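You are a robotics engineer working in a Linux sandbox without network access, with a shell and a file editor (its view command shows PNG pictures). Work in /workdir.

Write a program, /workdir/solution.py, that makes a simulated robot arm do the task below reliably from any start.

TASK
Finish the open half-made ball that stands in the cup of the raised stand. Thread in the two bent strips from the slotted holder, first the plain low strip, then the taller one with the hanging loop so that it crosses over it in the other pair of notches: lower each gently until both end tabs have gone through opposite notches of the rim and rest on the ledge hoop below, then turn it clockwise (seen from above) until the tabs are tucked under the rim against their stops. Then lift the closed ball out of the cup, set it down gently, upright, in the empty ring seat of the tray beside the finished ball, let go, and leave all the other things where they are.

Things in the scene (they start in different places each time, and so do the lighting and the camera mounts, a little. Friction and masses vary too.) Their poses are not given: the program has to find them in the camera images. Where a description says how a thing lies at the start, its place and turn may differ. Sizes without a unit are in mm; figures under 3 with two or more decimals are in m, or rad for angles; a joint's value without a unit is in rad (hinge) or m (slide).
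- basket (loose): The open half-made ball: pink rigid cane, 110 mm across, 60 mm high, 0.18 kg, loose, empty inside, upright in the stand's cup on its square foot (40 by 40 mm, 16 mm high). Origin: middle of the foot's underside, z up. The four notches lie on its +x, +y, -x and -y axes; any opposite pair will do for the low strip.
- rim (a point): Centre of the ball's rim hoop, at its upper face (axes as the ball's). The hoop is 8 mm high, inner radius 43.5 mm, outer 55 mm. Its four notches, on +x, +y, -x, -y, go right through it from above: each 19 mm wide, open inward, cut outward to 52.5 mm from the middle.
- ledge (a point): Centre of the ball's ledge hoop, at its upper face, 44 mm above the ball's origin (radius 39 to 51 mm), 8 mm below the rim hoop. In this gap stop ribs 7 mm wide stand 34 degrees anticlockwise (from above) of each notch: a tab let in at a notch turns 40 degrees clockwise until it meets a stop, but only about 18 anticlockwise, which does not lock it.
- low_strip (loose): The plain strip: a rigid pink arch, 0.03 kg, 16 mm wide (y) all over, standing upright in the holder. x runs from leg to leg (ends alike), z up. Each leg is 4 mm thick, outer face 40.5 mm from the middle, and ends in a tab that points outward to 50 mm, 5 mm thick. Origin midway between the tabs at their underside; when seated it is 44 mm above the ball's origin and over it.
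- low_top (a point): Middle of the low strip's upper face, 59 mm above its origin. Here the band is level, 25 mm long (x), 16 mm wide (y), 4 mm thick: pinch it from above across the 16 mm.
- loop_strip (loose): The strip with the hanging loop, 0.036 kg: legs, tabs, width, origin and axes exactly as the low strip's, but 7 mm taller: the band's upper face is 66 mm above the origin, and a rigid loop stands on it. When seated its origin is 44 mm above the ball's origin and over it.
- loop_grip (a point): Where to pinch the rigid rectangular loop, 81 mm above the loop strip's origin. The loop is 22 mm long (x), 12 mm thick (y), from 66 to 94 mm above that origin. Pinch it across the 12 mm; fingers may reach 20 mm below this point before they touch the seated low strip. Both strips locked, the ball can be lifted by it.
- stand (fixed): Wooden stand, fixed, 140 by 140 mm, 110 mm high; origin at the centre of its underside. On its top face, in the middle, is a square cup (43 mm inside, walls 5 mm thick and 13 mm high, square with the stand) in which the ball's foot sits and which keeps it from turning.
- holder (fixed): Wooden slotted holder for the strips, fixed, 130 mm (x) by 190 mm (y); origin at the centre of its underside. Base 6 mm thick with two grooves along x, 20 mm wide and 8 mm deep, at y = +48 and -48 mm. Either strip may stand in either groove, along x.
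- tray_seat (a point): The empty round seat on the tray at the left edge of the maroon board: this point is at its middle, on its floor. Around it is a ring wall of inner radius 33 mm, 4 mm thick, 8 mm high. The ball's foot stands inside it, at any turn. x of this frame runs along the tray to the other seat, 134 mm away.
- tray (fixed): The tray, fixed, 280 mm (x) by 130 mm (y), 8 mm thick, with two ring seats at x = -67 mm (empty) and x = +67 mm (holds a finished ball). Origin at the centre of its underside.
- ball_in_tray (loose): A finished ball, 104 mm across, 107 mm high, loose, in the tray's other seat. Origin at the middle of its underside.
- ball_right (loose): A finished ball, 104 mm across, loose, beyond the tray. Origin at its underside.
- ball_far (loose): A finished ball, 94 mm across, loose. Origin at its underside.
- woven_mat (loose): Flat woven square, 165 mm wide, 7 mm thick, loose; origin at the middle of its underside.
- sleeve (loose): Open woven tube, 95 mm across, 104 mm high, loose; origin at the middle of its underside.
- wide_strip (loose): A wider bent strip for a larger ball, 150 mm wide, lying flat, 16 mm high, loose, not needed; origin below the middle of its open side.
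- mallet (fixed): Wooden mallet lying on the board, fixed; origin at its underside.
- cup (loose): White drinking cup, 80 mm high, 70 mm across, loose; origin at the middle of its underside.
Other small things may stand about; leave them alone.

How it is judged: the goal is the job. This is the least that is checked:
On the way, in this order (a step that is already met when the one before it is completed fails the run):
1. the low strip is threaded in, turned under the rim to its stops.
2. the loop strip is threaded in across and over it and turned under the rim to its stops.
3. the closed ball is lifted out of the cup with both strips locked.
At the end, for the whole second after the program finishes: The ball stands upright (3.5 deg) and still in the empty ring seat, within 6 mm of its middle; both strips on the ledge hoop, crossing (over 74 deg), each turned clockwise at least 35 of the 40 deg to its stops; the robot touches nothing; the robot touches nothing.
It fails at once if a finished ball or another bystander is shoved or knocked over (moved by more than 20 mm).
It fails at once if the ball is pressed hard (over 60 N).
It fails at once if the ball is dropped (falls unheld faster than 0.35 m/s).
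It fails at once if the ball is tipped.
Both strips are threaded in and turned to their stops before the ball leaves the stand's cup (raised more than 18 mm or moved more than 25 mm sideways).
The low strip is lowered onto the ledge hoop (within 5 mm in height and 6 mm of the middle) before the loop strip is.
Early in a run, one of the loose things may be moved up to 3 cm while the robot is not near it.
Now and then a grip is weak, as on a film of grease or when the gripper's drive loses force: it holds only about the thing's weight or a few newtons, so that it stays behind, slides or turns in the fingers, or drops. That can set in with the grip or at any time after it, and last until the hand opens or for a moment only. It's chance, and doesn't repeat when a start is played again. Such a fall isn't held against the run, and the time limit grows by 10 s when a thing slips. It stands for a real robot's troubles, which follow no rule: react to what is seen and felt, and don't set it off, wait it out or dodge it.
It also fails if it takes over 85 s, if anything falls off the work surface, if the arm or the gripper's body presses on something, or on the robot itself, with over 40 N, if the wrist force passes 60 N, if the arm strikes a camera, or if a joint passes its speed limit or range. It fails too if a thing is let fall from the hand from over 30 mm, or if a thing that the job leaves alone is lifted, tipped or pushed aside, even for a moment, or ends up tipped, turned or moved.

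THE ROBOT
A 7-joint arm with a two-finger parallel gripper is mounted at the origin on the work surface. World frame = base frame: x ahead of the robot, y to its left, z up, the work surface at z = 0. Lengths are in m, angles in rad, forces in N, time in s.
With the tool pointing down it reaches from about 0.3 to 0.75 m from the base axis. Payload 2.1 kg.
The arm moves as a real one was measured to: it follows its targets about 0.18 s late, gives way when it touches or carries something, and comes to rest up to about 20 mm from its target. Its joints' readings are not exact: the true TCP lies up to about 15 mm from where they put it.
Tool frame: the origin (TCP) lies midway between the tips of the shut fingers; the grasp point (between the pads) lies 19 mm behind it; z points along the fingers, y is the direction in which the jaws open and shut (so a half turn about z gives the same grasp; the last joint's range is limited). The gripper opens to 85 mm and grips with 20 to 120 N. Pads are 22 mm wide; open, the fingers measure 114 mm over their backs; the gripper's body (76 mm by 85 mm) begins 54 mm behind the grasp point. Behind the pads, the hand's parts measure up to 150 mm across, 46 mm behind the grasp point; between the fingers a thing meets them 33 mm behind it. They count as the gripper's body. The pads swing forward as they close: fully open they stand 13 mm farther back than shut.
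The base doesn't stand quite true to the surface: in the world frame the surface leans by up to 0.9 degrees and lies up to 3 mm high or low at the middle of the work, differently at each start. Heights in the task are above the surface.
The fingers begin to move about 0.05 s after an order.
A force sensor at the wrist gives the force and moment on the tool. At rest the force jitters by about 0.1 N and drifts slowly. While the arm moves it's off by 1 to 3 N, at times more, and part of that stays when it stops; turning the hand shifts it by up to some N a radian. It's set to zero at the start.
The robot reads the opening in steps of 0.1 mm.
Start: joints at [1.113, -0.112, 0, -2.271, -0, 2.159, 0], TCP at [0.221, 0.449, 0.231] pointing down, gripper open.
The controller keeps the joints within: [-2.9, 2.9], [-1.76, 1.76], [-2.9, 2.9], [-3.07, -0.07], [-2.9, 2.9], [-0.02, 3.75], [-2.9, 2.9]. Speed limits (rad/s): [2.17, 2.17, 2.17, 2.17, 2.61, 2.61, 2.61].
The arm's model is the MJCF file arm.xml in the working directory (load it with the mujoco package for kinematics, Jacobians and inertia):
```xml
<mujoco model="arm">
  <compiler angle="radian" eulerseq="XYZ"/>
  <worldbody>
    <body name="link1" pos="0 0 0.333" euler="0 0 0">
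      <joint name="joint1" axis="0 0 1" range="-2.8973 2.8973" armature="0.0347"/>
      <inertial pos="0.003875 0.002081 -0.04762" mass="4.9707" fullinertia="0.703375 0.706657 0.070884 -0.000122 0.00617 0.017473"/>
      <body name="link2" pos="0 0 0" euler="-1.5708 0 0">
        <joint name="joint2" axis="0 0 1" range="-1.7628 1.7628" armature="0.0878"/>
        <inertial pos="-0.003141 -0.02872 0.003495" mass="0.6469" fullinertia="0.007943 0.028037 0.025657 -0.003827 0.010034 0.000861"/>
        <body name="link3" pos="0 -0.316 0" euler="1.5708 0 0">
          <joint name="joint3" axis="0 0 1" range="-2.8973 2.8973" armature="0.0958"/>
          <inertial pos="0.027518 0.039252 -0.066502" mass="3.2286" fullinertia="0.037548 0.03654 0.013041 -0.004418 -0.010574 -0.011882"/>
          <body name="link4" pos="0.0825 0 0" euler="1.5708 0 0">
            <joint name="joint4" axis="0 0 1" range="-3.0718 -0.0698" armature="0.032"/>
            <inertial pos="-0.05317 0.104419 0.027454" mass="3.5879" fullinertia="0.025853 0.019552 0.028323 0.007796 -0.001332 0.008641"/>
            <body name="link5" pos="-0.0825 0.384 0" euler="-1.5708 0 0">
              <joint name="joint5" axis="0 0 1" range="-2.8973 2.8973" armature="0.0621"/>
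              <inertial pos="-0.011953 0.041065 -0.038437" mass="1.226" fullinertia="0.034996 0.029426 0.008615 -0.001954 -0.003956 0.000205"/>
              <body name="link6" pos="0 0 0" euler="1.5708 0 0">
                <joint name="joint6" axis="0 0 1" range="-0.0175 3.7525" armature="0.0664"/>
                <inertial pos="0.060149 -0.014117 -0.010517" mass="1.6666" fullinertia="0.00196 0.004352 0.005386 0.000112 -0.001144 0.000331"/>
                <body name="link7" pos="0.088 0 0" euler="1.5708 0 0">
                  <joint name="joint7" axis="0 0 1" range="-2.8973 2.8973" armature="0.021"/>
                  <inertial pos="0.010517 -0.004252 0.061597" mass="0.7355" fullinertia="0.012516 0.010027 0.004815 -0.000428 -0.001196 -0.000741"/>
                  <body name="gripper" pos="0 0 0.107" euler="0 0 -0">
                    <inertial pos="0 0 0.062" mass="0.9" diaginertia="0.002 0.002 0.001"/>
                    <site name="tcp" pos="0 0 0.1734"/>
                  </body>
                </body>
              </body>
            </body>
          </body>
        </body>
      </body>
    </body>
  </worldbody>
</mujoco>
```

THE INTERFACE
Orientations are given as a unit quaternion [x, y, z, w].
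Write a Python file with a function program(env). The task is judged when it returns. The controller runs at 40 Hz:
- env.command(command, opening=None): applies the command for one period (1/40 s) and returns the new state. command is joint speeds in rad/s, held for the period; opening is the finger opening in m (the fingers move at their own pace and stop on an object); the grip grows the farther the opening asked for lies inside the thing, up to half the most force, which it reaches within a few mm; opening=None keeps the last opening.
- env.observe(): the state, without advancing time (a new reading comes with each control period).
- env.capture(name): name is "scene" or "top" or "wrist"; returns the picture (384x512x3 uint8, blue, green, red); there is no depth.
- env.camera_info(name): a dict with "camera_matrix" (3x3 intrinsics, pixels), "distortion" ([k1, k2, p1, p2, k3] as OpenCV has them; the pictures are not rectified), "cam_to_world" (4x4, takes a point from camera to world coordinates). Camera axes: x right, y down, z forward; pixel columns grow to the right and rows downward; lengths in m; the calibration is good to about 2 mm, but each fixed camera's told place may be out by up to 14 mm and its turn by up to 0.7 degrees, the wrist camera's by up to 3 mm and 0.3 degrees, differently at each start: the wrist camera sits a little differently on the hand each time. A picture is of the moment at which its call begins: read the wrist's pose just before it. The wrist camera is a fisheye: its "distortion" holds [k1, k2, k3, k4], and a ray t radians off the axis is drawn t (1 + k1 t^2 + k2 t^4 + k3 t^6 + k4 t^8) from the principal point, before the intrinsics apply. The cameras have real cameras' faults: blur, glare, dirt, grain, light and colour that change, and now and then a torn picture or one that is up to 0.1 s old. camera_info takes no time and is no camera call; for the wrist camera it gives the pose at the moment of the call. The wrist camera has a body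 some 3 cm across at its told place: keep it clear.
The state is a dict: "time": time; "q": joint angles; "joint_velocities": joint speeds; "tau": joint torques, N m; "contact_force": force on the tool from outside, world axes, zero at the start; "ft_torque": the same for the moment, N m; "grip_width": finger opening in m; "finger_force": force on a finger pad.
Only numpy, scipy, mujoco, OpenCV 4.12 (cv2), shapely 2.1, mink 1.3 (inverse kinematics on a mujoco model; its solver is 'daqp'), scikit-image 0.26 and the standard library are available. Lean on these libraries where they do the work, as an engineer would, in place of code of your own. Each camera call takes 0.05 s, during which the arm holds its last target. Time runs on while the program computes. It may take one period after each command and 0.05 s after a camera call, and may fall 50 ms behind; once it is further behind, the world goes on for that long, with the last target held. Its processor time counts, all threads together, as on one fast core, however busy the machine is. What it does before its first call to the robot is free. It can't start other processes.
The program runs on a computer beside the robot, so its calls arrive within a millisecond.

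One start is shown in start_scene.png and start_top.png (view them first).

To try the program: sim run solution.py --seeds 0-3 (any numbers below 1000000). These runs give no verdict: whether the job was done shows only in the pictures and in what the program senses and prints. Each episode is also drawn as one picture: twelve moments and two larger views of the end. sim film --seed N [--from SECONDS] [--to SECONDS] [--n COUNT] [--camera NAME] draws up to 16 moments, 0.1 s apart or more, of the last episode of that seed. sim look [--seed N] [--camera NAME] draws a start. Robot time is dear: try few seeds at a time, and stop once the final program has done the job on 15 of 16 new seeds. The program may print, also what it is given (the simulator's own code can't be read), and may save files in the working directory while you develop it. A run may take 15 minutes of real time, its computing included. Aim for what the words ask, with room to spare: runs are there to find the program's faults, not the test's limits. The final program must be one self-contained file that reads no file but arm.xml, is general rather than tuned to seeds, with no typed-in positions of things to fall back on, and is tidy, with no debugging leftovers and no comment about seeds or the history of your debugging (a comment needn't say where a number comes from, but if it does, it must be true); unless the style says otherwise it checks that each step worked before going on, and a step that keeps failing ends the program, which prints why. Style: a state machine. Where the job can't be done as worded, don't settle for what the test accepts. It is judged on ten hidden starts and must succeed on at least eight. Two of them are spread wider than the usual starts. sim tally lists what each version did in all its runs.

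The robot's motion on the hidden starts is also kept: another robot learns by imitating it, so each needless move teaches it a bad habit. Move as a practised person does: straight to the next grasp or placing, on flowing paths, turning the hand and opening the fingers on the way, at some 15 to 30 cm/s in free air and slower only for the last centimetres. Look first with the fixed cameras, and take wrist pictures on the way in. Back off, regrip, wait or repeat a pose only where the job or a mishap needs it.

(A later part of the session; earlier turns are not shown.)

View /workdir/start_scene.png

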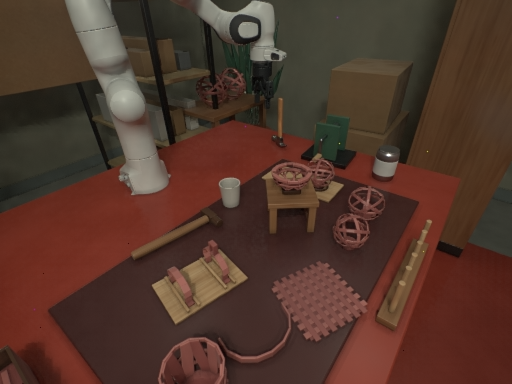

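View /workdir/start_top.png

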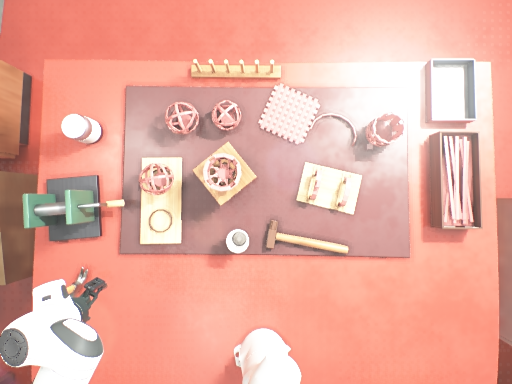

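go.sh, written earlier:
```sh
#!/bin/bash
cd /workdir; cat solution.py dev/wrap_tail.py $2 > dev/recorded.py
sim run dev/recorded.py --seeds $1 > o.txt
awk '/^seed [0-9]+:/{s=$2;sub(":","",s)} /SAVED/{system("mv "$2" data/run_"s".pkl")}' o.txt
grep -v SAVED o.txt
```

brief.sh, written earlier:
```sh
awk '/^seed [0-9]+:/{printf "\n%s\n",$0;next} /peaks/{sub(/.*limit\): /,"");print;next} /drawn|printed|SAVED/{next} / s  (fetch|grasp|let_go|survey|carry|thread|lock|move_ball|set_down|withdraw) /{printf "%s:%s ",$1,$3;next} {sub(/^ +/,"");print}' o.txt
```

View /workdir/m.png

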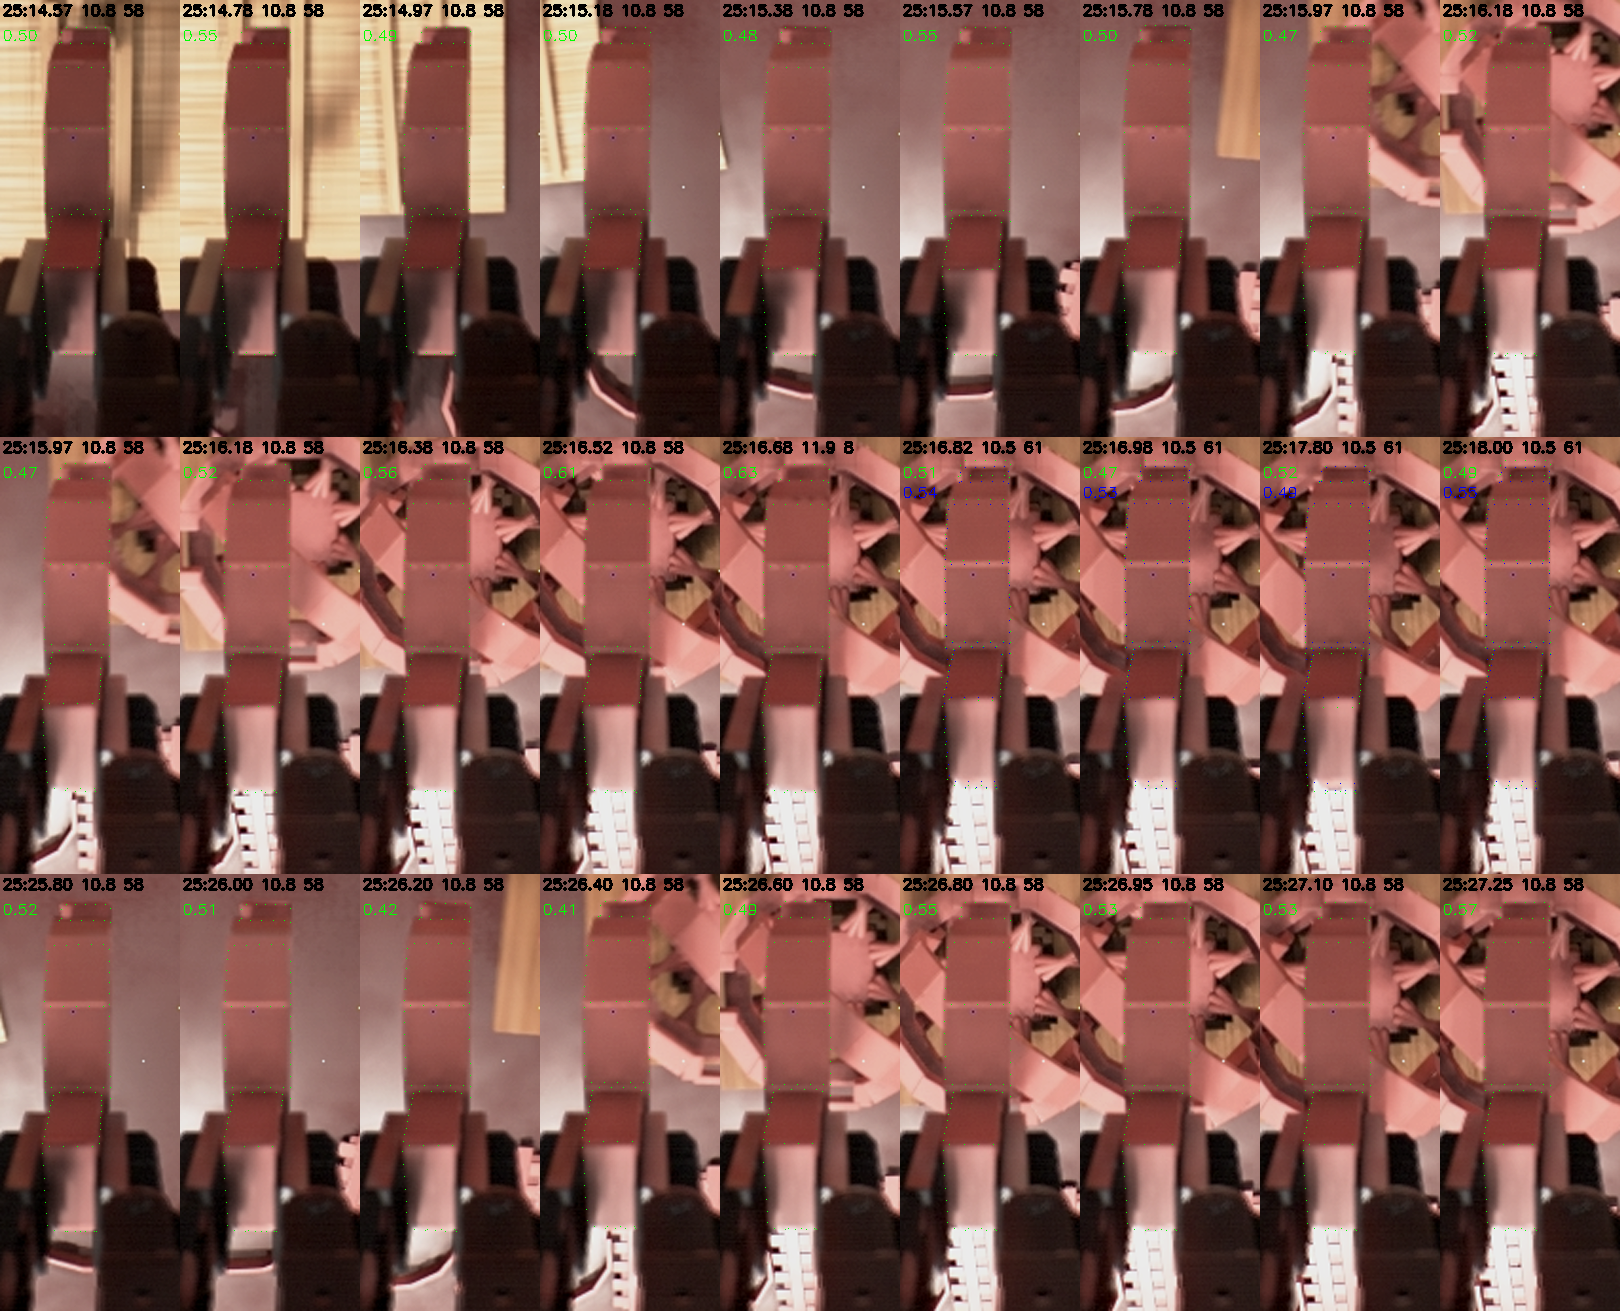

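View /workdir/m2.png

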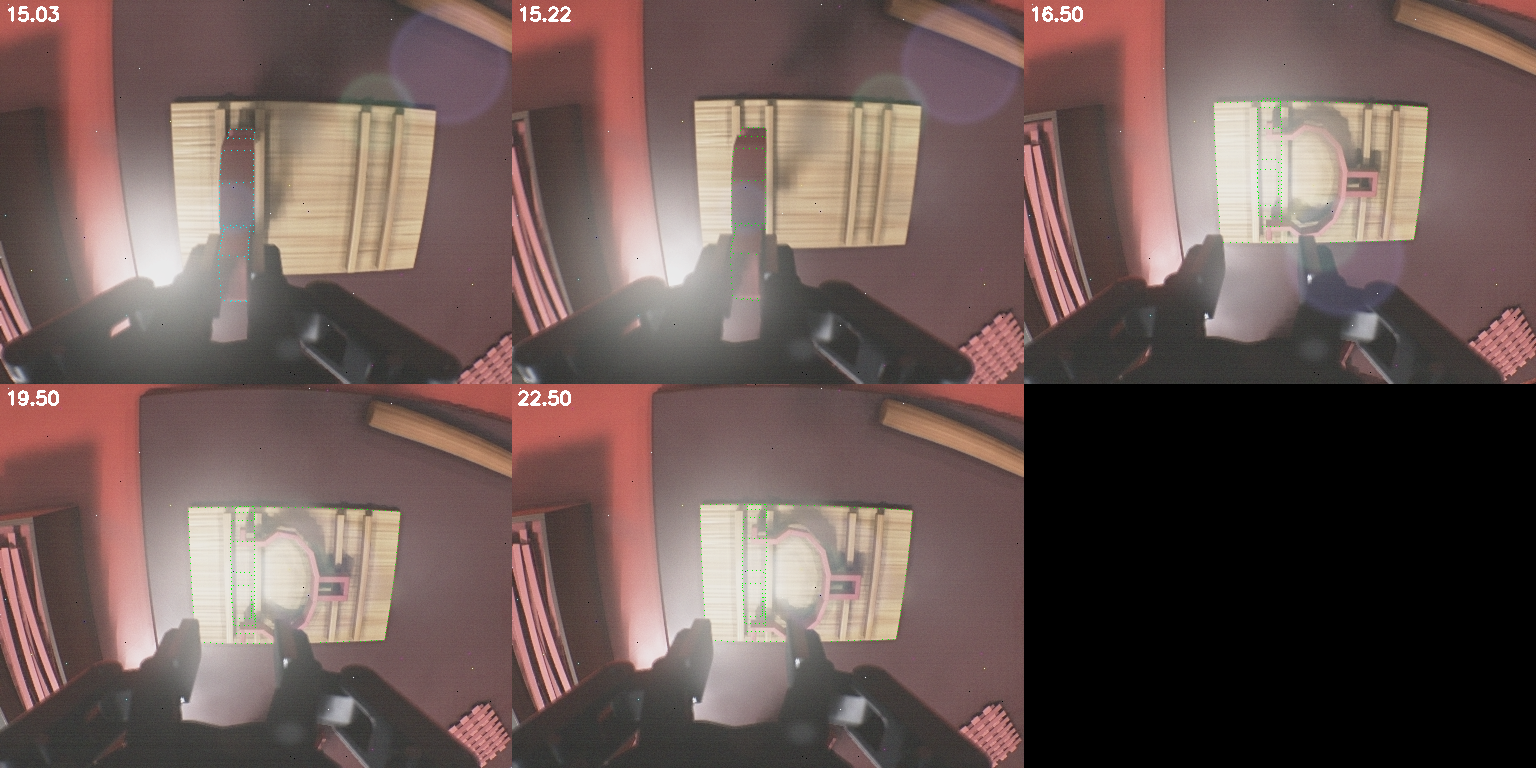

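```bash
cd /workdir && cat -n solution.py | sed -n 1,560p
```

```bash
cd /workdir && cat -n solution.py | sed -n '561,$p'
```

```bash
cd /workdir && ls . dev; cat dev/go.sh dev/brief.sh dev/wrap_tail.py dev/inject.py dev/show.py; sim tally | tail -30
```

```text
     1	"""Thread two bent strips into a half-made cane ball, lock them, and set the ball in the tray.
     2	
     3	The fixed cameras give the rough layout. On the way in to every grasp and placing, edge models
     4	are fitted to wrist pictures. All poses are kept in the frame that the joint readings define, so
     5	the errors of those readings cancel close to the work. The job itself is a state machine (Job).
     6	Model outlines are in mm; everything else is in m, rad, s and N.
     7	"""
     8	import time
     9	from collections import Counter
    10	from dataclasses import dataclass
    11	
    12	import cv2
    13	import mujoco
    14	import numpy as np
    15	import shapely
    16	from scipy import fft
    17	from shapely import affinity, box
    18	
    19	MM = 1e-3
    20	DEG = np.pi / 180
    21	DT = 1 / 40
    22	inv = np.linalg.inv
    23	
    24	
    25	# ---------------------------------------------------------------- poses
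    26	
    27	def pose(p=(0, 0, 0), r=(0, 0, 0)):
    28	    T = np.eye(4)
    29	    T[:3, :3] = cv2.Rodrigues(np.array(r, float))[0]
    30	    T[:3, 3] = p
    31	    return T
    32	
    33	
    34	def raised(z):
    35	    return pose((0, 0, z))
    36	
    37	
    38	def turned(yaw):
    39	    return pose(r=(0, 0, yaw))
    40	
    41	
    42	def rotvec(R):
    43	    return cv2.Rodrigues(np.ascontiguousarray(R))[0].ravel()
    44	
    45	
    46	def apply(T, points):
    47	    return points @ T[:3, :3].T + T[:3, 3]
    48	
    49	
    50	def wrap(angle, period=2 * np.pi):
    51	    return (angle + period / 2) % period - period / 2
    52	
    53	
    54	def from_coords(x):
    55	    """The pose with coordinates (x, y, z, lean about x, lean about y, yaw)."""
    56	    return pose(x[:3], (x[3], x[4], 0)) @ turned(x[5])
    57	
    58	
    59	def to_coords(T, near_yaw=0.0):
    60	    lean = np.array([-T[1, 2], T[0, 2], 0]) / np.sinc(np.arccos(min(T[2, 2], 1)) / np.pi)
    61	    R = pose(r=-lean) @ T
    62	    return np.r_[T[:3, 3], lean[:2], near_yaw + wrap(np.arctan2(R[1, 0], R[0, 0]) - near_yaw)]
    63	
    64	
    65	def yaw_of(T):
    66	    return to_coords(T)[5]
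    67	
    68	
    69	def grid(*axes):
    70	    return np.stack(np.meshgrid(*axes, indexing="ij"), -1).reshape(-1, len(axes))
    71	
    72	
    73	def span(half, step):
    74	    n = round(half / step)
    75	    return np.arange(-n, n + 1) * step
    76	
    77	
    78	# ---------------------------------------------------------------- edge models
    79	
    80	class Prism:
    81	    """An outline extruded from `low` to `high` along the z axis of `frame`."""
    82	
    83	    def __init__(self, outline, low, high, frame=np.eye(4), step=3.0):
    84	        outline = shapely.orient_polygons(outline.simplify(0.01))
    85	        self.frame = frame
    86	        self.slab = np.array([low + 0.2, high - 0.2]) * MM
    87	        self.core = affinity.scale(outline.buffer(-0.2, join_style="mitre"), MM, MM, origin=(0, 0))
    88	        shapely.prepare(self.core)
    89	        up = np.array([0, 0, 1.0])
    90	        rows = []
    91	        for ring in shapely.get_rings(shapely.get_parts(outline)):
    92	            v = np.array(ring.coords)
    93	            d = np.diff(v, axis=0)
    94	            out = np.c_[d[:, 1], -d[:, 0], np.zeros(len(d))] / np.hypot(*d.T)[:, None]
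    95	            for i, n in enumerate(out):
    96	                for a, b, other in ((np.r_[v[i], high], np.r_[v[i + 1], high], up),
    97	                                    (np.r_[v[i], low], np.r_[v[i + 1], low], -up),
    98	                                    (np.r_[v[i], low], np.r_[v[i], high], out[i - 1])):
    99	                    length = np.linalg.norm(b - a)
   100	                    count = max(1, round(length / step)) if length >= 3 else 0
   101	                    rows += [[(a + (b - a) * (k + 0.5) / count) * MM, (b - a) / length, n, other]
   102	                             for k in range(count)]
   103	        # One row per edge sample: point, direction, and the normals of the two faces that meet.
   104	        self.edges = np.array(rows) @ frame[:3, :3].T
   105	        self.edges[:, 0] += frame[:3, 3]
   106	
   107	    def hides(self, T, points, eye):
   108	        to_local = inv(T @ self.frame)
   109	        points = apply(to_local, points)
   110	        ray = apply(to_local, eye) - points
   111	        u = np.sort(np.clip((self.slab - points[:, 2:]) / (ray[:, 2:] + 1e-12), 0, 1), 1)
   112	        hit = u[:, 1] > u[:, 0]
   113	        pieces = points[hit, None, :2] + u[hit, :, None] * ray[hit, None, :2]
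   114	        hit[hit] = shapely.intersects(self.core, shapely.linestrings(pieces))
   115	        return hit
   116	
   117	
   118	class Shape:
   119	    """Prisms that hide what is behind them, and those of their edges that `keep(x, y, z)` picks."""
   120	
   121	    def __init__(self, prisms, keep=lambda x, y, z: np.isfinite(z)):
   122	        self.prisms = prisms
   123	        edges = np.vstack([p.edges for p in prisms])
   124	        self.edges = edges[keep(*edges[:, 0].T / MM)]
   125	
   126	
   127	def rect(w, h, x=0, y=0):
   128	    return box(x - w / 2, y - h / 2, x + w / 2, y + h / 2)
   129	
   130	
   131	def spun(outline, degrees):
   132	    return affinity.rotate(outline, degrees, origin=(0, 0))
   133	
   134	
   135	def hoop(inner, outer):
   136	    """A twelve-sided hoop with flats on the axes."""
   137	    def disc(r):
   138	        return spun(shapely.Point(0, 0).buffer(r / np.cos(15 * DEG), quad_segs=3), 15)
   139	    return disc(outer).difference(disc(inner))
   140	
   141	
   142	XZ_PLANE = pose(r=(np.pi / 2, 0, 0))
   143	YZ_PLANE = turned(np.pi / 2) @ XZ_PLANE
   144	
   145	
   146	def strip_shape(half_band, *extra):
   147	    line = shapely.LineString(half_band + [(-x, z) for x, z in half_band[::-1]])
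   148	    band = line.buffer(2, cap_style="flat", join_style="mitre")
   149	    outline = shapely.union_all([band, box(36.5, 0, 50, 5), box(-50, 0, -36.5, 5)])
   150	    return Shape([Prism(outline, -8, 8, XZ_PLANE), *extra], lambda x, y, z: z > 4.9)
   151	
   152	
   153	def ball_shape():
   154	    quarter = [box(52.5, -12.5, 56.3, 12.5), box(43.5, 9.5, 54.8, 17.5), box(43.5, -17.5, 54.8, -9.5),
   155	               spun(box(43.5, -13.2, 55.1, 13.2), 31.5), spun(box(43.5, -13.2, 55.1, 13.2), 58.5)]
   156	    rim = shapely.union_all([spun(part, a) for part in quarter for a in (0, 90, 180, 270)])
   157	    rim = rim.buffer(0.4, join_style="mitre").buffer(-0.4, join_style="mitre")
   158	    return Shape([Prism(rim, 8, 16), Prism(hoop(39, 51), -4, 0, step=4)],
   159	                 lambda x, y, z: (z > 15.9) | ((abs(z) < 0.1) & (np.hypot(x, y) < 45)))
   160	
   161	
   162	def hand_shape(opening):
   163	    """What the fingers and their links hide."""
   164	    w = opening / MM / 2
   165	    finger = shapely.Polygon([(w - 1, 1), (w + 9, 1), (w + 15, 20), (w + 15, 45), (w - 1, 45)])
   166	    links = shapely.Polygon([(w + 1, 42), (w + 30, 44), (64 + w / 4, 88), (0, 100), (0, 76), (w + 1, 76)])
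   167	    return Shape([Prism(part.union(affinity.scale(part, -1, 1, origin=(0, 0))), -half, half, YZ_PLANE, 50)
   168	                  for part, half in ((finger, 12), (links, 13))])
   169	
   170	
   171	@dataclass
   172	class Strip:
   173	    name: str
   174	    shape: Shape
   175	    top: float       # height of its highest point above its origin
   176	    tips: float      # height of the fingertips above its origin when it is held
   177	    width: float     # thickness between the pads
   178	    home: np.ndarray = None      # its place in the holder's frame
   179	
   180	
   181	OPENING = 0.036
   182	GROOVE_Y = 0.048
   183	GROOVE_FLOOR = 0.006
   184	RIM_HEIGHT = 0.016       # above the ledge
   185	LEDGE_HEIGHT = 0.044     # above the underside of the foot
   186	STAND_HEIGHT = 0.110
   187	TRAY_FLOOR = 0.008
   188	SEAT_PITCH = 0.134
   189	TAB_PLAY = 0.003
   190	HOVER = RIM_HEIGHT + 0.025       # height of the tabs above the ledge while they are lined up
   191	READING_LIFT = 0.015     # things appear about this much too high in the frame of the joint readings
   192	BALL_WEIGHT = 2.4
   193	FIRM_GRIP = 40.0
   194	STOP_TORQUE = 0.18
   195	LOCKED = 39.5 * DEG
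   196	LOCK_TURN = 42 * DEG    # from a notch until the tabs press on the stops
   197	WRIST_RANGE = 2.5
   198	
   199	# The ball's frame lies on its ledge, the tray's on the empty seat's floor.
   200	BALL = ball_shape()
   201	BALL_BULK = Shape([Prism(shapely.Point(0, 0).buffer(58, quad_segs=4), -15, 16, step=50),
   202	                   Prism(shapely.Point(0, 0).buffer(36, quad_segs=4), -44, -15, step=50)])
   203	HOLDER = Shape([Prism(rect(130, 190), 0, 6, step=6),
   204	                Prism(shapely.union_all([rect(124, 5, 0, y) for y in (-60.5, -35.5, 35.5, 60.5)]), 6, 14)],
   205	               lambda x, y, z: (abs(z - 6) < 0.1) & ((abs(x) > 64.9) | (abs(y) > 94.9)))
   206	TRAY = Shape([Prism(rect(280, 130, 67), -8, 0, step=6), Prism(hoop(33, 37), 0, 8, step=5)],
   207	             lambda x, y, z: (z > 7.9) | ((abs(z) < 0.1) & (np.hypot(x, y) > 50)))
   208	LOW_STRIP = strip_shape([(38.5, 0), (38.5, 19.2), (44.3, 28), (41.4, 40.8), (29.2, 51.5), (12.2, 57)])
   209	LOOP_STRIP = strip_shape([(38.5, 0), (38.5, 21.5), (46.5, 32.5), (43, 47.7), (30.8, 59.5), (12.2, 64)],
   210	                         Prism(box(-11, 66, 11, 94).difference(box(-7, 66, 7, 90)), -6, 6, XZ_PLANE))
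   211	PADS = Shape([Prism(box(-11, 18, 11, 25).union(box(-11, -25, 11, -18)), 2, 39, step=1.5)],
   212	             lambda x, y, z: (abs(y) < 18.1) & (z < 30) & ((x > 10.9) | (z < 2.1)))
   213	OPEN_HAND = hand_shape(OPENING)
   214	SHUT_HAND = hand_shape(0.014)
   215	
   216	
   217	# ---------------------------------------------------------------- pictures
   218	
   219	def edge_field(image):
   220	    """Edge directions as complex numbers of doubled angle; clear edges have a size near 1."""
   221	    gx, gy = cv2.Sobel(image, -1, 1, 0), cv2.Sobel(image, -1, 0, 1)
   222	    xx, yy, xy = (cv2.transform(a, np.ones((1, 3))) for a in (gx * gx, gy * gy, gx * gy))
   223	    scale = xx + yy + 6 * np.median((xx + yy)[::4, ::4]) + 10
   224	    return np.dstack([(xx - yy) / scale, 2 * xy / scale])
   225	
   226	
   227	class View:
   228	    """One picture with its camera. `others` are (shape, pose) pairs that may hide a model.
   229	
   230	    `tick` is called between pieces of work, so that the arm can be kept moving.
   231	    """
   232	
   233	    def __init__(self, picture, info, fisheye, tick=lambda: None):
   234	        self.tick = tick
   235	        self.K = np.array(info["camera_matrix"])
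   236	        self.distortion = np.array(info["distortion"])
   237	        self.camera = np.array(info["cam_to_world"])
   238	        self.fisheye = fisheye
   239	        self.image = cv2.GaussianBlur(cv2.medianBlur(picture, 3).astype(np.float32), (0, 0), 0.6)
   240	        self.field = None
   241	
   242	    def project(self, points):
   243	        x, y, z = np.moveaxis((points - self.camera[:3, 3]) @ self.camera[:3, :3], -1, 0)
   244	        k = self.distortion
   245	        if self.fisheye:
   246	            r = np.sqrt(x * x + y * y) + 1e-12
   247	            t = np.arctan2(r, z)
   248	            s = t * t
   249	            gain = t * (1 + s * (k[0] + s * (k[1] + s * (k[2] + s * k[3])))) / r
   250	        else:
   251	            s = np.minimum((x * x + y * y) / (z * z), 1.0)
   252	            gain = (1 + s * (k[0] + s * (k[1] + s * k[4]))) / z
   253	        return np.stack([self.K[0, 0] * gain * x + self.K[0, 2], self.K[1, 1] * gain * y + self.K[1, 2]], -1)
   254	
   255	    def sample(self, uv):
   256	        return cv2.remap(self.image, uv.astype(np.float32), None, cv2.INTER_LINEAR,
   257	                         borderMode=cv2.BORDER_REPLICATE)
   258	
   259	    def trace(self, edges, T):
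   260	        """Pixels of edge samples, the edges' normals there, and their pixels per mm."""
   261	        points = apply(T, edges[:, 0])
   262	        uv = self.project(points)
   263	        along = self.project(points + 0.1 * MM * edges[:, 1] @ T[:3, :3].T) - uv
   264	        length = np.linalg.norm(along, axis=1) + 1e-12
   265	        return uv, np.c_[along[:, 1], -along[:, 0]] / length[:, None], 10 * length
   266	
   267	    def visible(self, shape, T, others=()):
   268	        """The edge samples that this camera can see and tell apart."""
   269	        eye = self.camera[:3, 3]
   270	        facing = np.einsum("nkj,nj->nk", shape.edges[:, 2:], apply(inv(T), eye) - shape.edges[:, 0]) > 0
   271	        edges, crease = shape.edges[facing.any(1)], facing.all(1)[facing.any(1)]
   272	        if not len(edges):
   273	            return edges
   274	        uv, normal, scale = self.trace(edges, T)
   275	        ok = (uv > 4).all(1) & (uv < np.array(self.image.shape[1::-1]) - 5).all(1)
   276	        ok &= scale > 0.4 * np.percentile(scale, 90)
   277	        points = apply(T, edges[:, 0])
   278	        for other, place in [(shape, T), *others]:
   279	            for prism in other.prisms:
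   280	                ok[ok] = ~prism.hides(place, points[ok], eye)
   281	        inner, outer = ok & crease, ok & ~crease
   282	        gap = uv[inner, None] - uv[None, outer]
   283	        crowded = ((abs(np.einsum("ijk,ik->ij", gap, normal[inner])) < 2.5) & ((gap * gap).sum(2) < 16)
   284	                   & (abs(normal[inner] @ normal[outer].T) > 0.9))
   285	        ok[inner] = ~crowded.any(1)
   286	        self.tick()
   287	        return edges[ok]
   288	
   289	    def search(self, edges, starts, shifts, most=80, toll=0.0):
   290	        """Best match among the poses `starts`, each moved by all `shifts` (at `toll` per m) along its own axes."""
   291	        if self.field is None:
   292	            self.field = cv2.GaussianBlur(edge_field(self.image), (0, 0), 1.0)
   293	            self.tick()
   294	        edges = edges[::1 + len(edges) // most]
   295	        best = starts[0], -1.0
   296	        for T in starts if len(edges) else ():
   297	            normal = self.trace(edges, T)[1]
   298	            wanted = np.c_[normal[:, 0] ** 2 - normal[:, 1] ** 2, 2 * normal[:, 0] * normal[:, 1]]
   299	            for batch in np.array_split(shifts, 1 + len(shifts) * len(edges) // 15000):
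   300	                uv = self.project(apply(T, edges[:, 0]) + (batch @ T[:3, :3].T)[:, None])
   301	                seen = cv2.remap(self.field, uv.astype(np.float32), None, cv2.INTER_LINEAR)
   302	                scores = seen.reshape(len(batch), -1) @ wanted.ravel() / len(edges)
   303	                scores -= toll * np.linalg.norm(batch, axis=1)
   304	                if scores.max() > best[1]:
   305	                    best = T @ pose(batch[scores.argmax()]), scores.max()
   306	                self.tick()
   307	        return best
   308	
   309	    def edge_offsets(self, uv, normal, reach):
   310	        """Distance along each normal to the likeliest edge in the picture, and the trust in it."""
   311	        steps = np.arange(-reach - 1, reach + 1.1, 0.5)
   312	        line = uv[:, None] + steps[:, None] * normal[:, None]
   313	        side = 1.5 * np.c_[-normal[:, 1], normal[:, 0]][:, None]
   314	        left, middle, right = (self.sample(line + k * side) for k in (-1, 0, 1))
   315	        mean = (left + middle + right) / 3
   316	        across = ((mean[:, 2:] - mean[:, :-2]) ** 2).sum(2)
   317	        along = (((right - left)[:, 1:-1] / 3) ** 2).sum(2)
   318	        slope = np.sqrt(np.maximum(across - 2 * along, 0))
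   319	        before, here, after, steps = slope[:, :-2], slope[:, 1:-1], slope[:, 2:], steps[2:-2]
   320	        peak = (here >= before) & (here > after)
   321	        k = (peak * np.sqrt(here) * np.exp(-0.85 * (steps / reach) ** 2)).argmax(1)
   322	        found, a, b, c = (v[np.arange(len(k)), k] for v in (peak, before, here, after))
   323	        offset = steps[k] + np.clip(0.25 * (c - a) / np.maximum(2 * b - a - c, 1e-6), -0.25, 0.25)
   324	        return offset, found * b * b / (b * b + 16)
   325	
   326	    def fit(self, edges, start, spread, reaches=(4, 3, 2)):
   327	        """Refine a pose whose six local coordinates are known to `spread`; also gives the share matched."""
   328	        if len(edges) < 12:
   329	            return start, 0.0
   330	        prior = np.diag(0.64 / np.square(spread))
   331	        x, T = np.zeros(6), start
   332	        for reach in reaches:
   333	            uv, normal, _ = self.trace(edges, T)
   334	            moved = self.project(apply(T, edges[:, 0]) + 1e-5 * T[:3, :3].T[:, None])
   335	            J = ((moved - uv) * normal).sum(2).T / 1e-5
   336	            J = np.c_[J, np.cross(edges[:, 0], J)]
   337	            offset, trust = self.edge_offsets(uv, normal, reach)
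   338	            dx = np.zeros(6)
   339	            for _ in range(4):
   340	                w = trust / (1 + (4 * (offset - J @ dx) / reach) ** 2)
   341	                dx = np.linalg.solve(J.T * w @ J + prior, J.T @ (w * offset) - prior @ x)
   342	            x += dx
   343	            T = start @ pose(x[:3], x[3:])
   344	            self.tick()
   345	        return T, float(np.mean(trust * (abs(offset - J @ dx) < 1)))
   346	
   347	    def hunt(self, shape, starts, shifts, spread, others=()):
   348	        """A wide search; its best few matches are refined, and the best of those is given."""
   349	        found = [self.search(self.visible(shape, T, others), [T], shifts, most=60) for T in starts]
   350	        found.sort(key=lambda match: -match[1])
   351	        return max((self.fit(self.visible(shape, T, others), T, spread, (5, 4, 3, 2)) for T, _ in found[:6]),
   352	                   key=lambda match: match[1])
   353	
   354	
   355	class Plan:
   356	    """Finds a thing anywhere within reach in the top picture, by correlating its level edges."""
   357	
   358	    STEP = 0.005
   359	    XS = 0.22 + STEP * np.arange(128)
   360	    YS = -0.64 + STEP * np.arange(256)
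   361	
   362	    def __init__(self, layers, symmetry):
   363	        """`layers` are (outline, height above the table); all count the same."""
   364	        self.yaws = np.arange(-symmetry / 2, symmetry / 2, 4.5 * DEG)
   365	        self.heights = [z for _, z in layers]
   366	        chosen = [Prism(outline, 0, 1).edges for outline, _ in layers]
   367	        kernels = np.zeros((len(self.yaws), len(layers), len(self.YS), len(self.XS)), np.complex64)
   368	        for kernel, yaw in zip(kernels, self.yaws):
   369	            for plane, edges in zip(kernel, chosen):
   370	                points, along = np.moveaxis(edges[:, :2] @ turned(yaw)[:3, :3].T, 1, 0)
   371	                i, j = np.rint(points[:, :2] / self.STEP).astype(int).T
   372	                np.add.at(plane, (j, i), -(along[:, 0] + 1j * along[:, 1]) ** 2 / len(edges) / len(layers))
   373	        self.spectra = fft.fft2(kernels).conj()
   374	
   375	    def find(self, view, taken=()):
   376	        """Place and yaw of the best match away from the points `taken`, and its score."""
   377	        X, Y = np.meshgrid(self.XS, self.YS)
   378	        fields = []
   379	        for z in self.heights:
   380	            flat = view.sample(view.project(np.stack([X, Y, np.full_like(X, z)], -1)))
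   381	            fields.append(cv2.GaussianBlur(edge_field(flat), (0, 0), 0.6).view(np.complex64)[..., 0])
   382	        fields = fft.fft2(np.array(fields))
   383	        free = np.all([np.hypot(X - x, Y - y) > 0.11 for x, y, _ in taken], 0)
   384	        matches = []
   385	        for yaw, spectrum in zip(self.yaws, self.spectra):
   386	            scores = fft.ifft2((spectrum * fields).sum(0)).real * free
   387	            k = scores.argmax()
   388	            matches.append((scores.flat[k], X.flat[k], Y.flat[k], yaw))
   389	        score, x, y, yaw = max(matches)
   390	        return pose((x, y, 0), (0, 0, yaw)), score
   391	
   392	
   393	class Track:
   394	    """A pose pooled from several fits; outliers count for little.
   395	
   396	    `fits` is cleared for each new approach. The lean is hard to see in any one picture, so it is
   397	    pooled over all approaches.
   398	    """
   399	
   400	    def __init__(self, guess):
   401	        self.pose = guess
   402	        self.fits = []
   403	        self.leans = []
   404	
   405	    def add(self, T, speed=np.zeros(3), eye=np.zeros(3)):
   406	        """A fit counts less the faster the hand moved (pictures may be old) and the farther it has come since."""
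   407	        new = to_coords(T, self.fits[0][0][5] if self.fits else 0.0)
   408	        self.fits.append((new, speed, eye))
   409	        self.leans.append(new[3:5])
   410	        x, speeds, eyes = (np.array(column) for column in zip(*self.fits))
   411	        doubt = (0.4 * MM + 0.025 * np.linalg.norm(eyes - eye, axis=1, keepdims=True)
   412	                 + 0.002 * np.linalg.norm(speeds, axis=1, keepdims=True))
   413	        sigma = np.c_[doubt + 0.008 * abs(speeds), (0.003 + 0.5 * doubt) * np.ones(3)]
   414	        estimate = np.quantile(x, 0.5, axis=0, weights=1 / sigma, method="inverted_cdf")
   415	        for _ in range(3):
   416	            w = 1 / (sigma ** 2 + (x - estimate) ** 2)
   417	            estimate = (w * x).sum(0) / w.sum(0)
   418	        estimate[3:5] = np.quantile(self.leans, [0.3, 0.5, 0.7], axis=0).mean(0)
   419	        self.pose = from_coords(estimate)
   420	
   421	
   422	# ---------------------------------------------------------------- arm
   423	
   424	def ease(u):
   425	    """Share of a stroke done at time share u: speed up, cruise and slow down for a third each."""
   426	    u = min(max(u, 0.0), 1.0)
   427	    if u > 0.5:
   428	        return 1 - ease(1 - u)
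   429	    return 0.75 * (u - np.sin(3 * np.pi * u) / (3 * np.pi)) if u < 1 / 3 else 1.5 * u - 0.25
   430	
   431	
   432	class Arm:
   433	    """Moves the hand along a sum of overlapping smooth strokes.
   434	
   435	    The hand frame is the tool frame flipped so that z points up. The arm's servo acts as a soft
   436	    spring and damper with dry friction, so the joint targets are led by what those will take.
   437	    """
   438	
   439	    JOINT_SPRING = np.diag([40.0, 30, 50, 25, 35, 25, 10])
   440	    JOINT_DAMPER = np.diag([4.0, 6, 5, 5, 3, 2, 1])
   441	    HAND_SPRING = np.repeat([400.0, 15], 3)
   442	    HAND_DAMPER = np.repeat([37.0, 2], 3)
   443	    FRICTION = np.array([0.79, 1.18, 0.5, 1.0, 0.7, 0.56, 0.5])
   444	    DELAY = 0.09
   445	    FLIP = np.diag([1.0, -1, -1])
   446	
   447	    def __init__(self, env, model):
   448	        self.env, self.model, self.data = env, model, mujoco.MjData(model)
   449	        self.state = env.observe()
   450	        self.time = self.state["time"]
   451	        self.busy_since = time.perf_counter()
   452	        self.target = self.state["q"].copy()
   453	        self.posture = self.target.copy()
   454	        self.load = np.zeros(7)
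   455	        self.base = to_coords(self.hand())
   456	        self.strokes = []
   457	        self.opening = None
   458	        self.payload = 0.0
   459	        self.yielding = False
   460	        self.guard = lambda: None
   461	        self.forces = [self.wrench()] * 3
   462	
   463	    def observe(self, state=None):
   464	        """Take in a new state. The path's clock waits if the program has fallen far behind."""
   465	        state = state or self.env.observe()
   466	        self.time += min(state["time"] - self.state["time"], 0.1)
   467	        self.state = state
   468	        self.busy_since = time.perf_counter()
   469	
   470	    def keep_up(self):
   471	        if time.perf_counter() - self.busy_since > 0.4 * DT:
   472	            self.step()
   473	
   474	    def forward(self, q):
   475	        self.data.qpos[:] = q
   476	        mujoco.mj_kinematics(self.model, self.data)
   477	        mujoco.mj_comPos(self.model, self.data)
   478	        T = np.eye(4)
   479	        T[:3, :3] = self.data.site_xmat[0].reshape(3, 3) @ self.FLIP
   480	        T[:3, 3] = self.data.site_xpos[0]
   481	        return T
   482	
   483	    def jacobian(self, point):
   484	        J = np.zeros((6, 7))
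   485	        mujoco.mj_jac(self.model, self.data, J[:3], J[3:], np.array(point), self.model.nbody - 1)
   486	        return J
   487	
   488	    def joints_at(self, t):
   489	        """Joint angles for the path at time t; the third joint stays as it is."""
   490	        goal, q, free = from_coords(self.path(t)), self.posture.copy(), [0, 1, 3, 4, 5, 6]
   491	        for _ in range(6):
   492	            T = self.forward(q)
   493	            error = np.r_[goal[:3, 3] - T[:3, 3], rotvec(goal[:3, :3] @ T[:3, :3].T)]
   494	            if abs(error).max() < 2e-6:
   495	                break
   496	            q[free] += np.linalg.solve(self.jacobian(T[:3, 3])[:, free], error)
   497	        return q
   498	
   499	    def hand(self):
   500	        return self.forward(self.state["q"])
   501	
   502	    def coords(self):
   503	        return to_coords(self.hand(), self.path(self.time)[5])
   504	
   505	    def speed_at(self, point):
   506	        """Velocity of a point that moves with the hand."""
   507	        self.forward(self.state["q"])
   508	        return self.jacobian(point)[:3] @ self.state["joint_velocities"]
   509	
   510	    def wrench(self):
   511	        return np.r_[self.state["contact_force"], self.state["ft_torque"]]
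   512	
   513	    def felt(self, periods=3):
   514	        return np.mean(self.forces[-periods:], 0)
   515	
   516	    def path(self, t):
   517	        return self.base + sum(step * ease((t - start) / length) for step, start, length in self.strokes)
   518	
   519	    def goal(self):
   520	        return self.path(np.inf)
   521	
   522	    def time_left(self):
   523	        return max([start + length - self.time for _, start, length in self.strokes], default=0.0)
   524	
   525	    def stroke(self, step, length, wait=0.0):
   526	        self.strokes.append((np.array(step, float), self.time + self.DELAY + wait, length))
   527	
   528	    def rise(self, height, length, wait=0.0):
   529	        """A stroke along the hand's own axis."""
   530	        self.stroke(np.r_[from_coords(self.goal())[:3, 2] * height, 0, 0, 0], length, wait)
   531	
   532	    def glide(self, step, length, wait=0.0):
   533	        """Like a stroke, but at an even speed that is reached quickly."""
   534	        count = max(1, round(length / 0.4))
   535	        for k in range(count):
   536	            self.stroke(np.array(step) / count, 1.5 * length / count, wait + k * length / count)
   537	
   538	    def step_to(self, T):
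   539	        goal = self.goal()
   540	        return to_coords(T, goal[5]) - goal
   541	
   542	    def steer(self, T):
   543	        """Bend the running motion so that it ends at T."""
   544	        step = self.step_to(T)
   545	        size = max(np.linalg.norm(step[:3]), 0.1 * np.linalg.norm(step[3:]))
   546	        if size > 0.15 * MM:
   547	            self.stroke(step, 0.25 + 2.2 * np.sqrt(size))
   548	
   549	    def halt(self):
   550	        """End the motion where the hand is now."""
   551	        self.base, self.strokes = self.coords(), []
   552	
   553	    def brake(self):
   554	        """Replace a quick motion by the tail of a stroke that has the same speed now."""
   555	        here = self.path(self.time)
   556	        step = 0.4 * (self.path(self.time + DT) - here) / DT
   557	        self.base, self.strokes = here - step / 2, [(step, self.time - 0.3, 0.6)]
   558	
   559	    def step(self, pause=0.0):
   560	        """One control period. `pause` is how long the target will then be held for a picture."""
```

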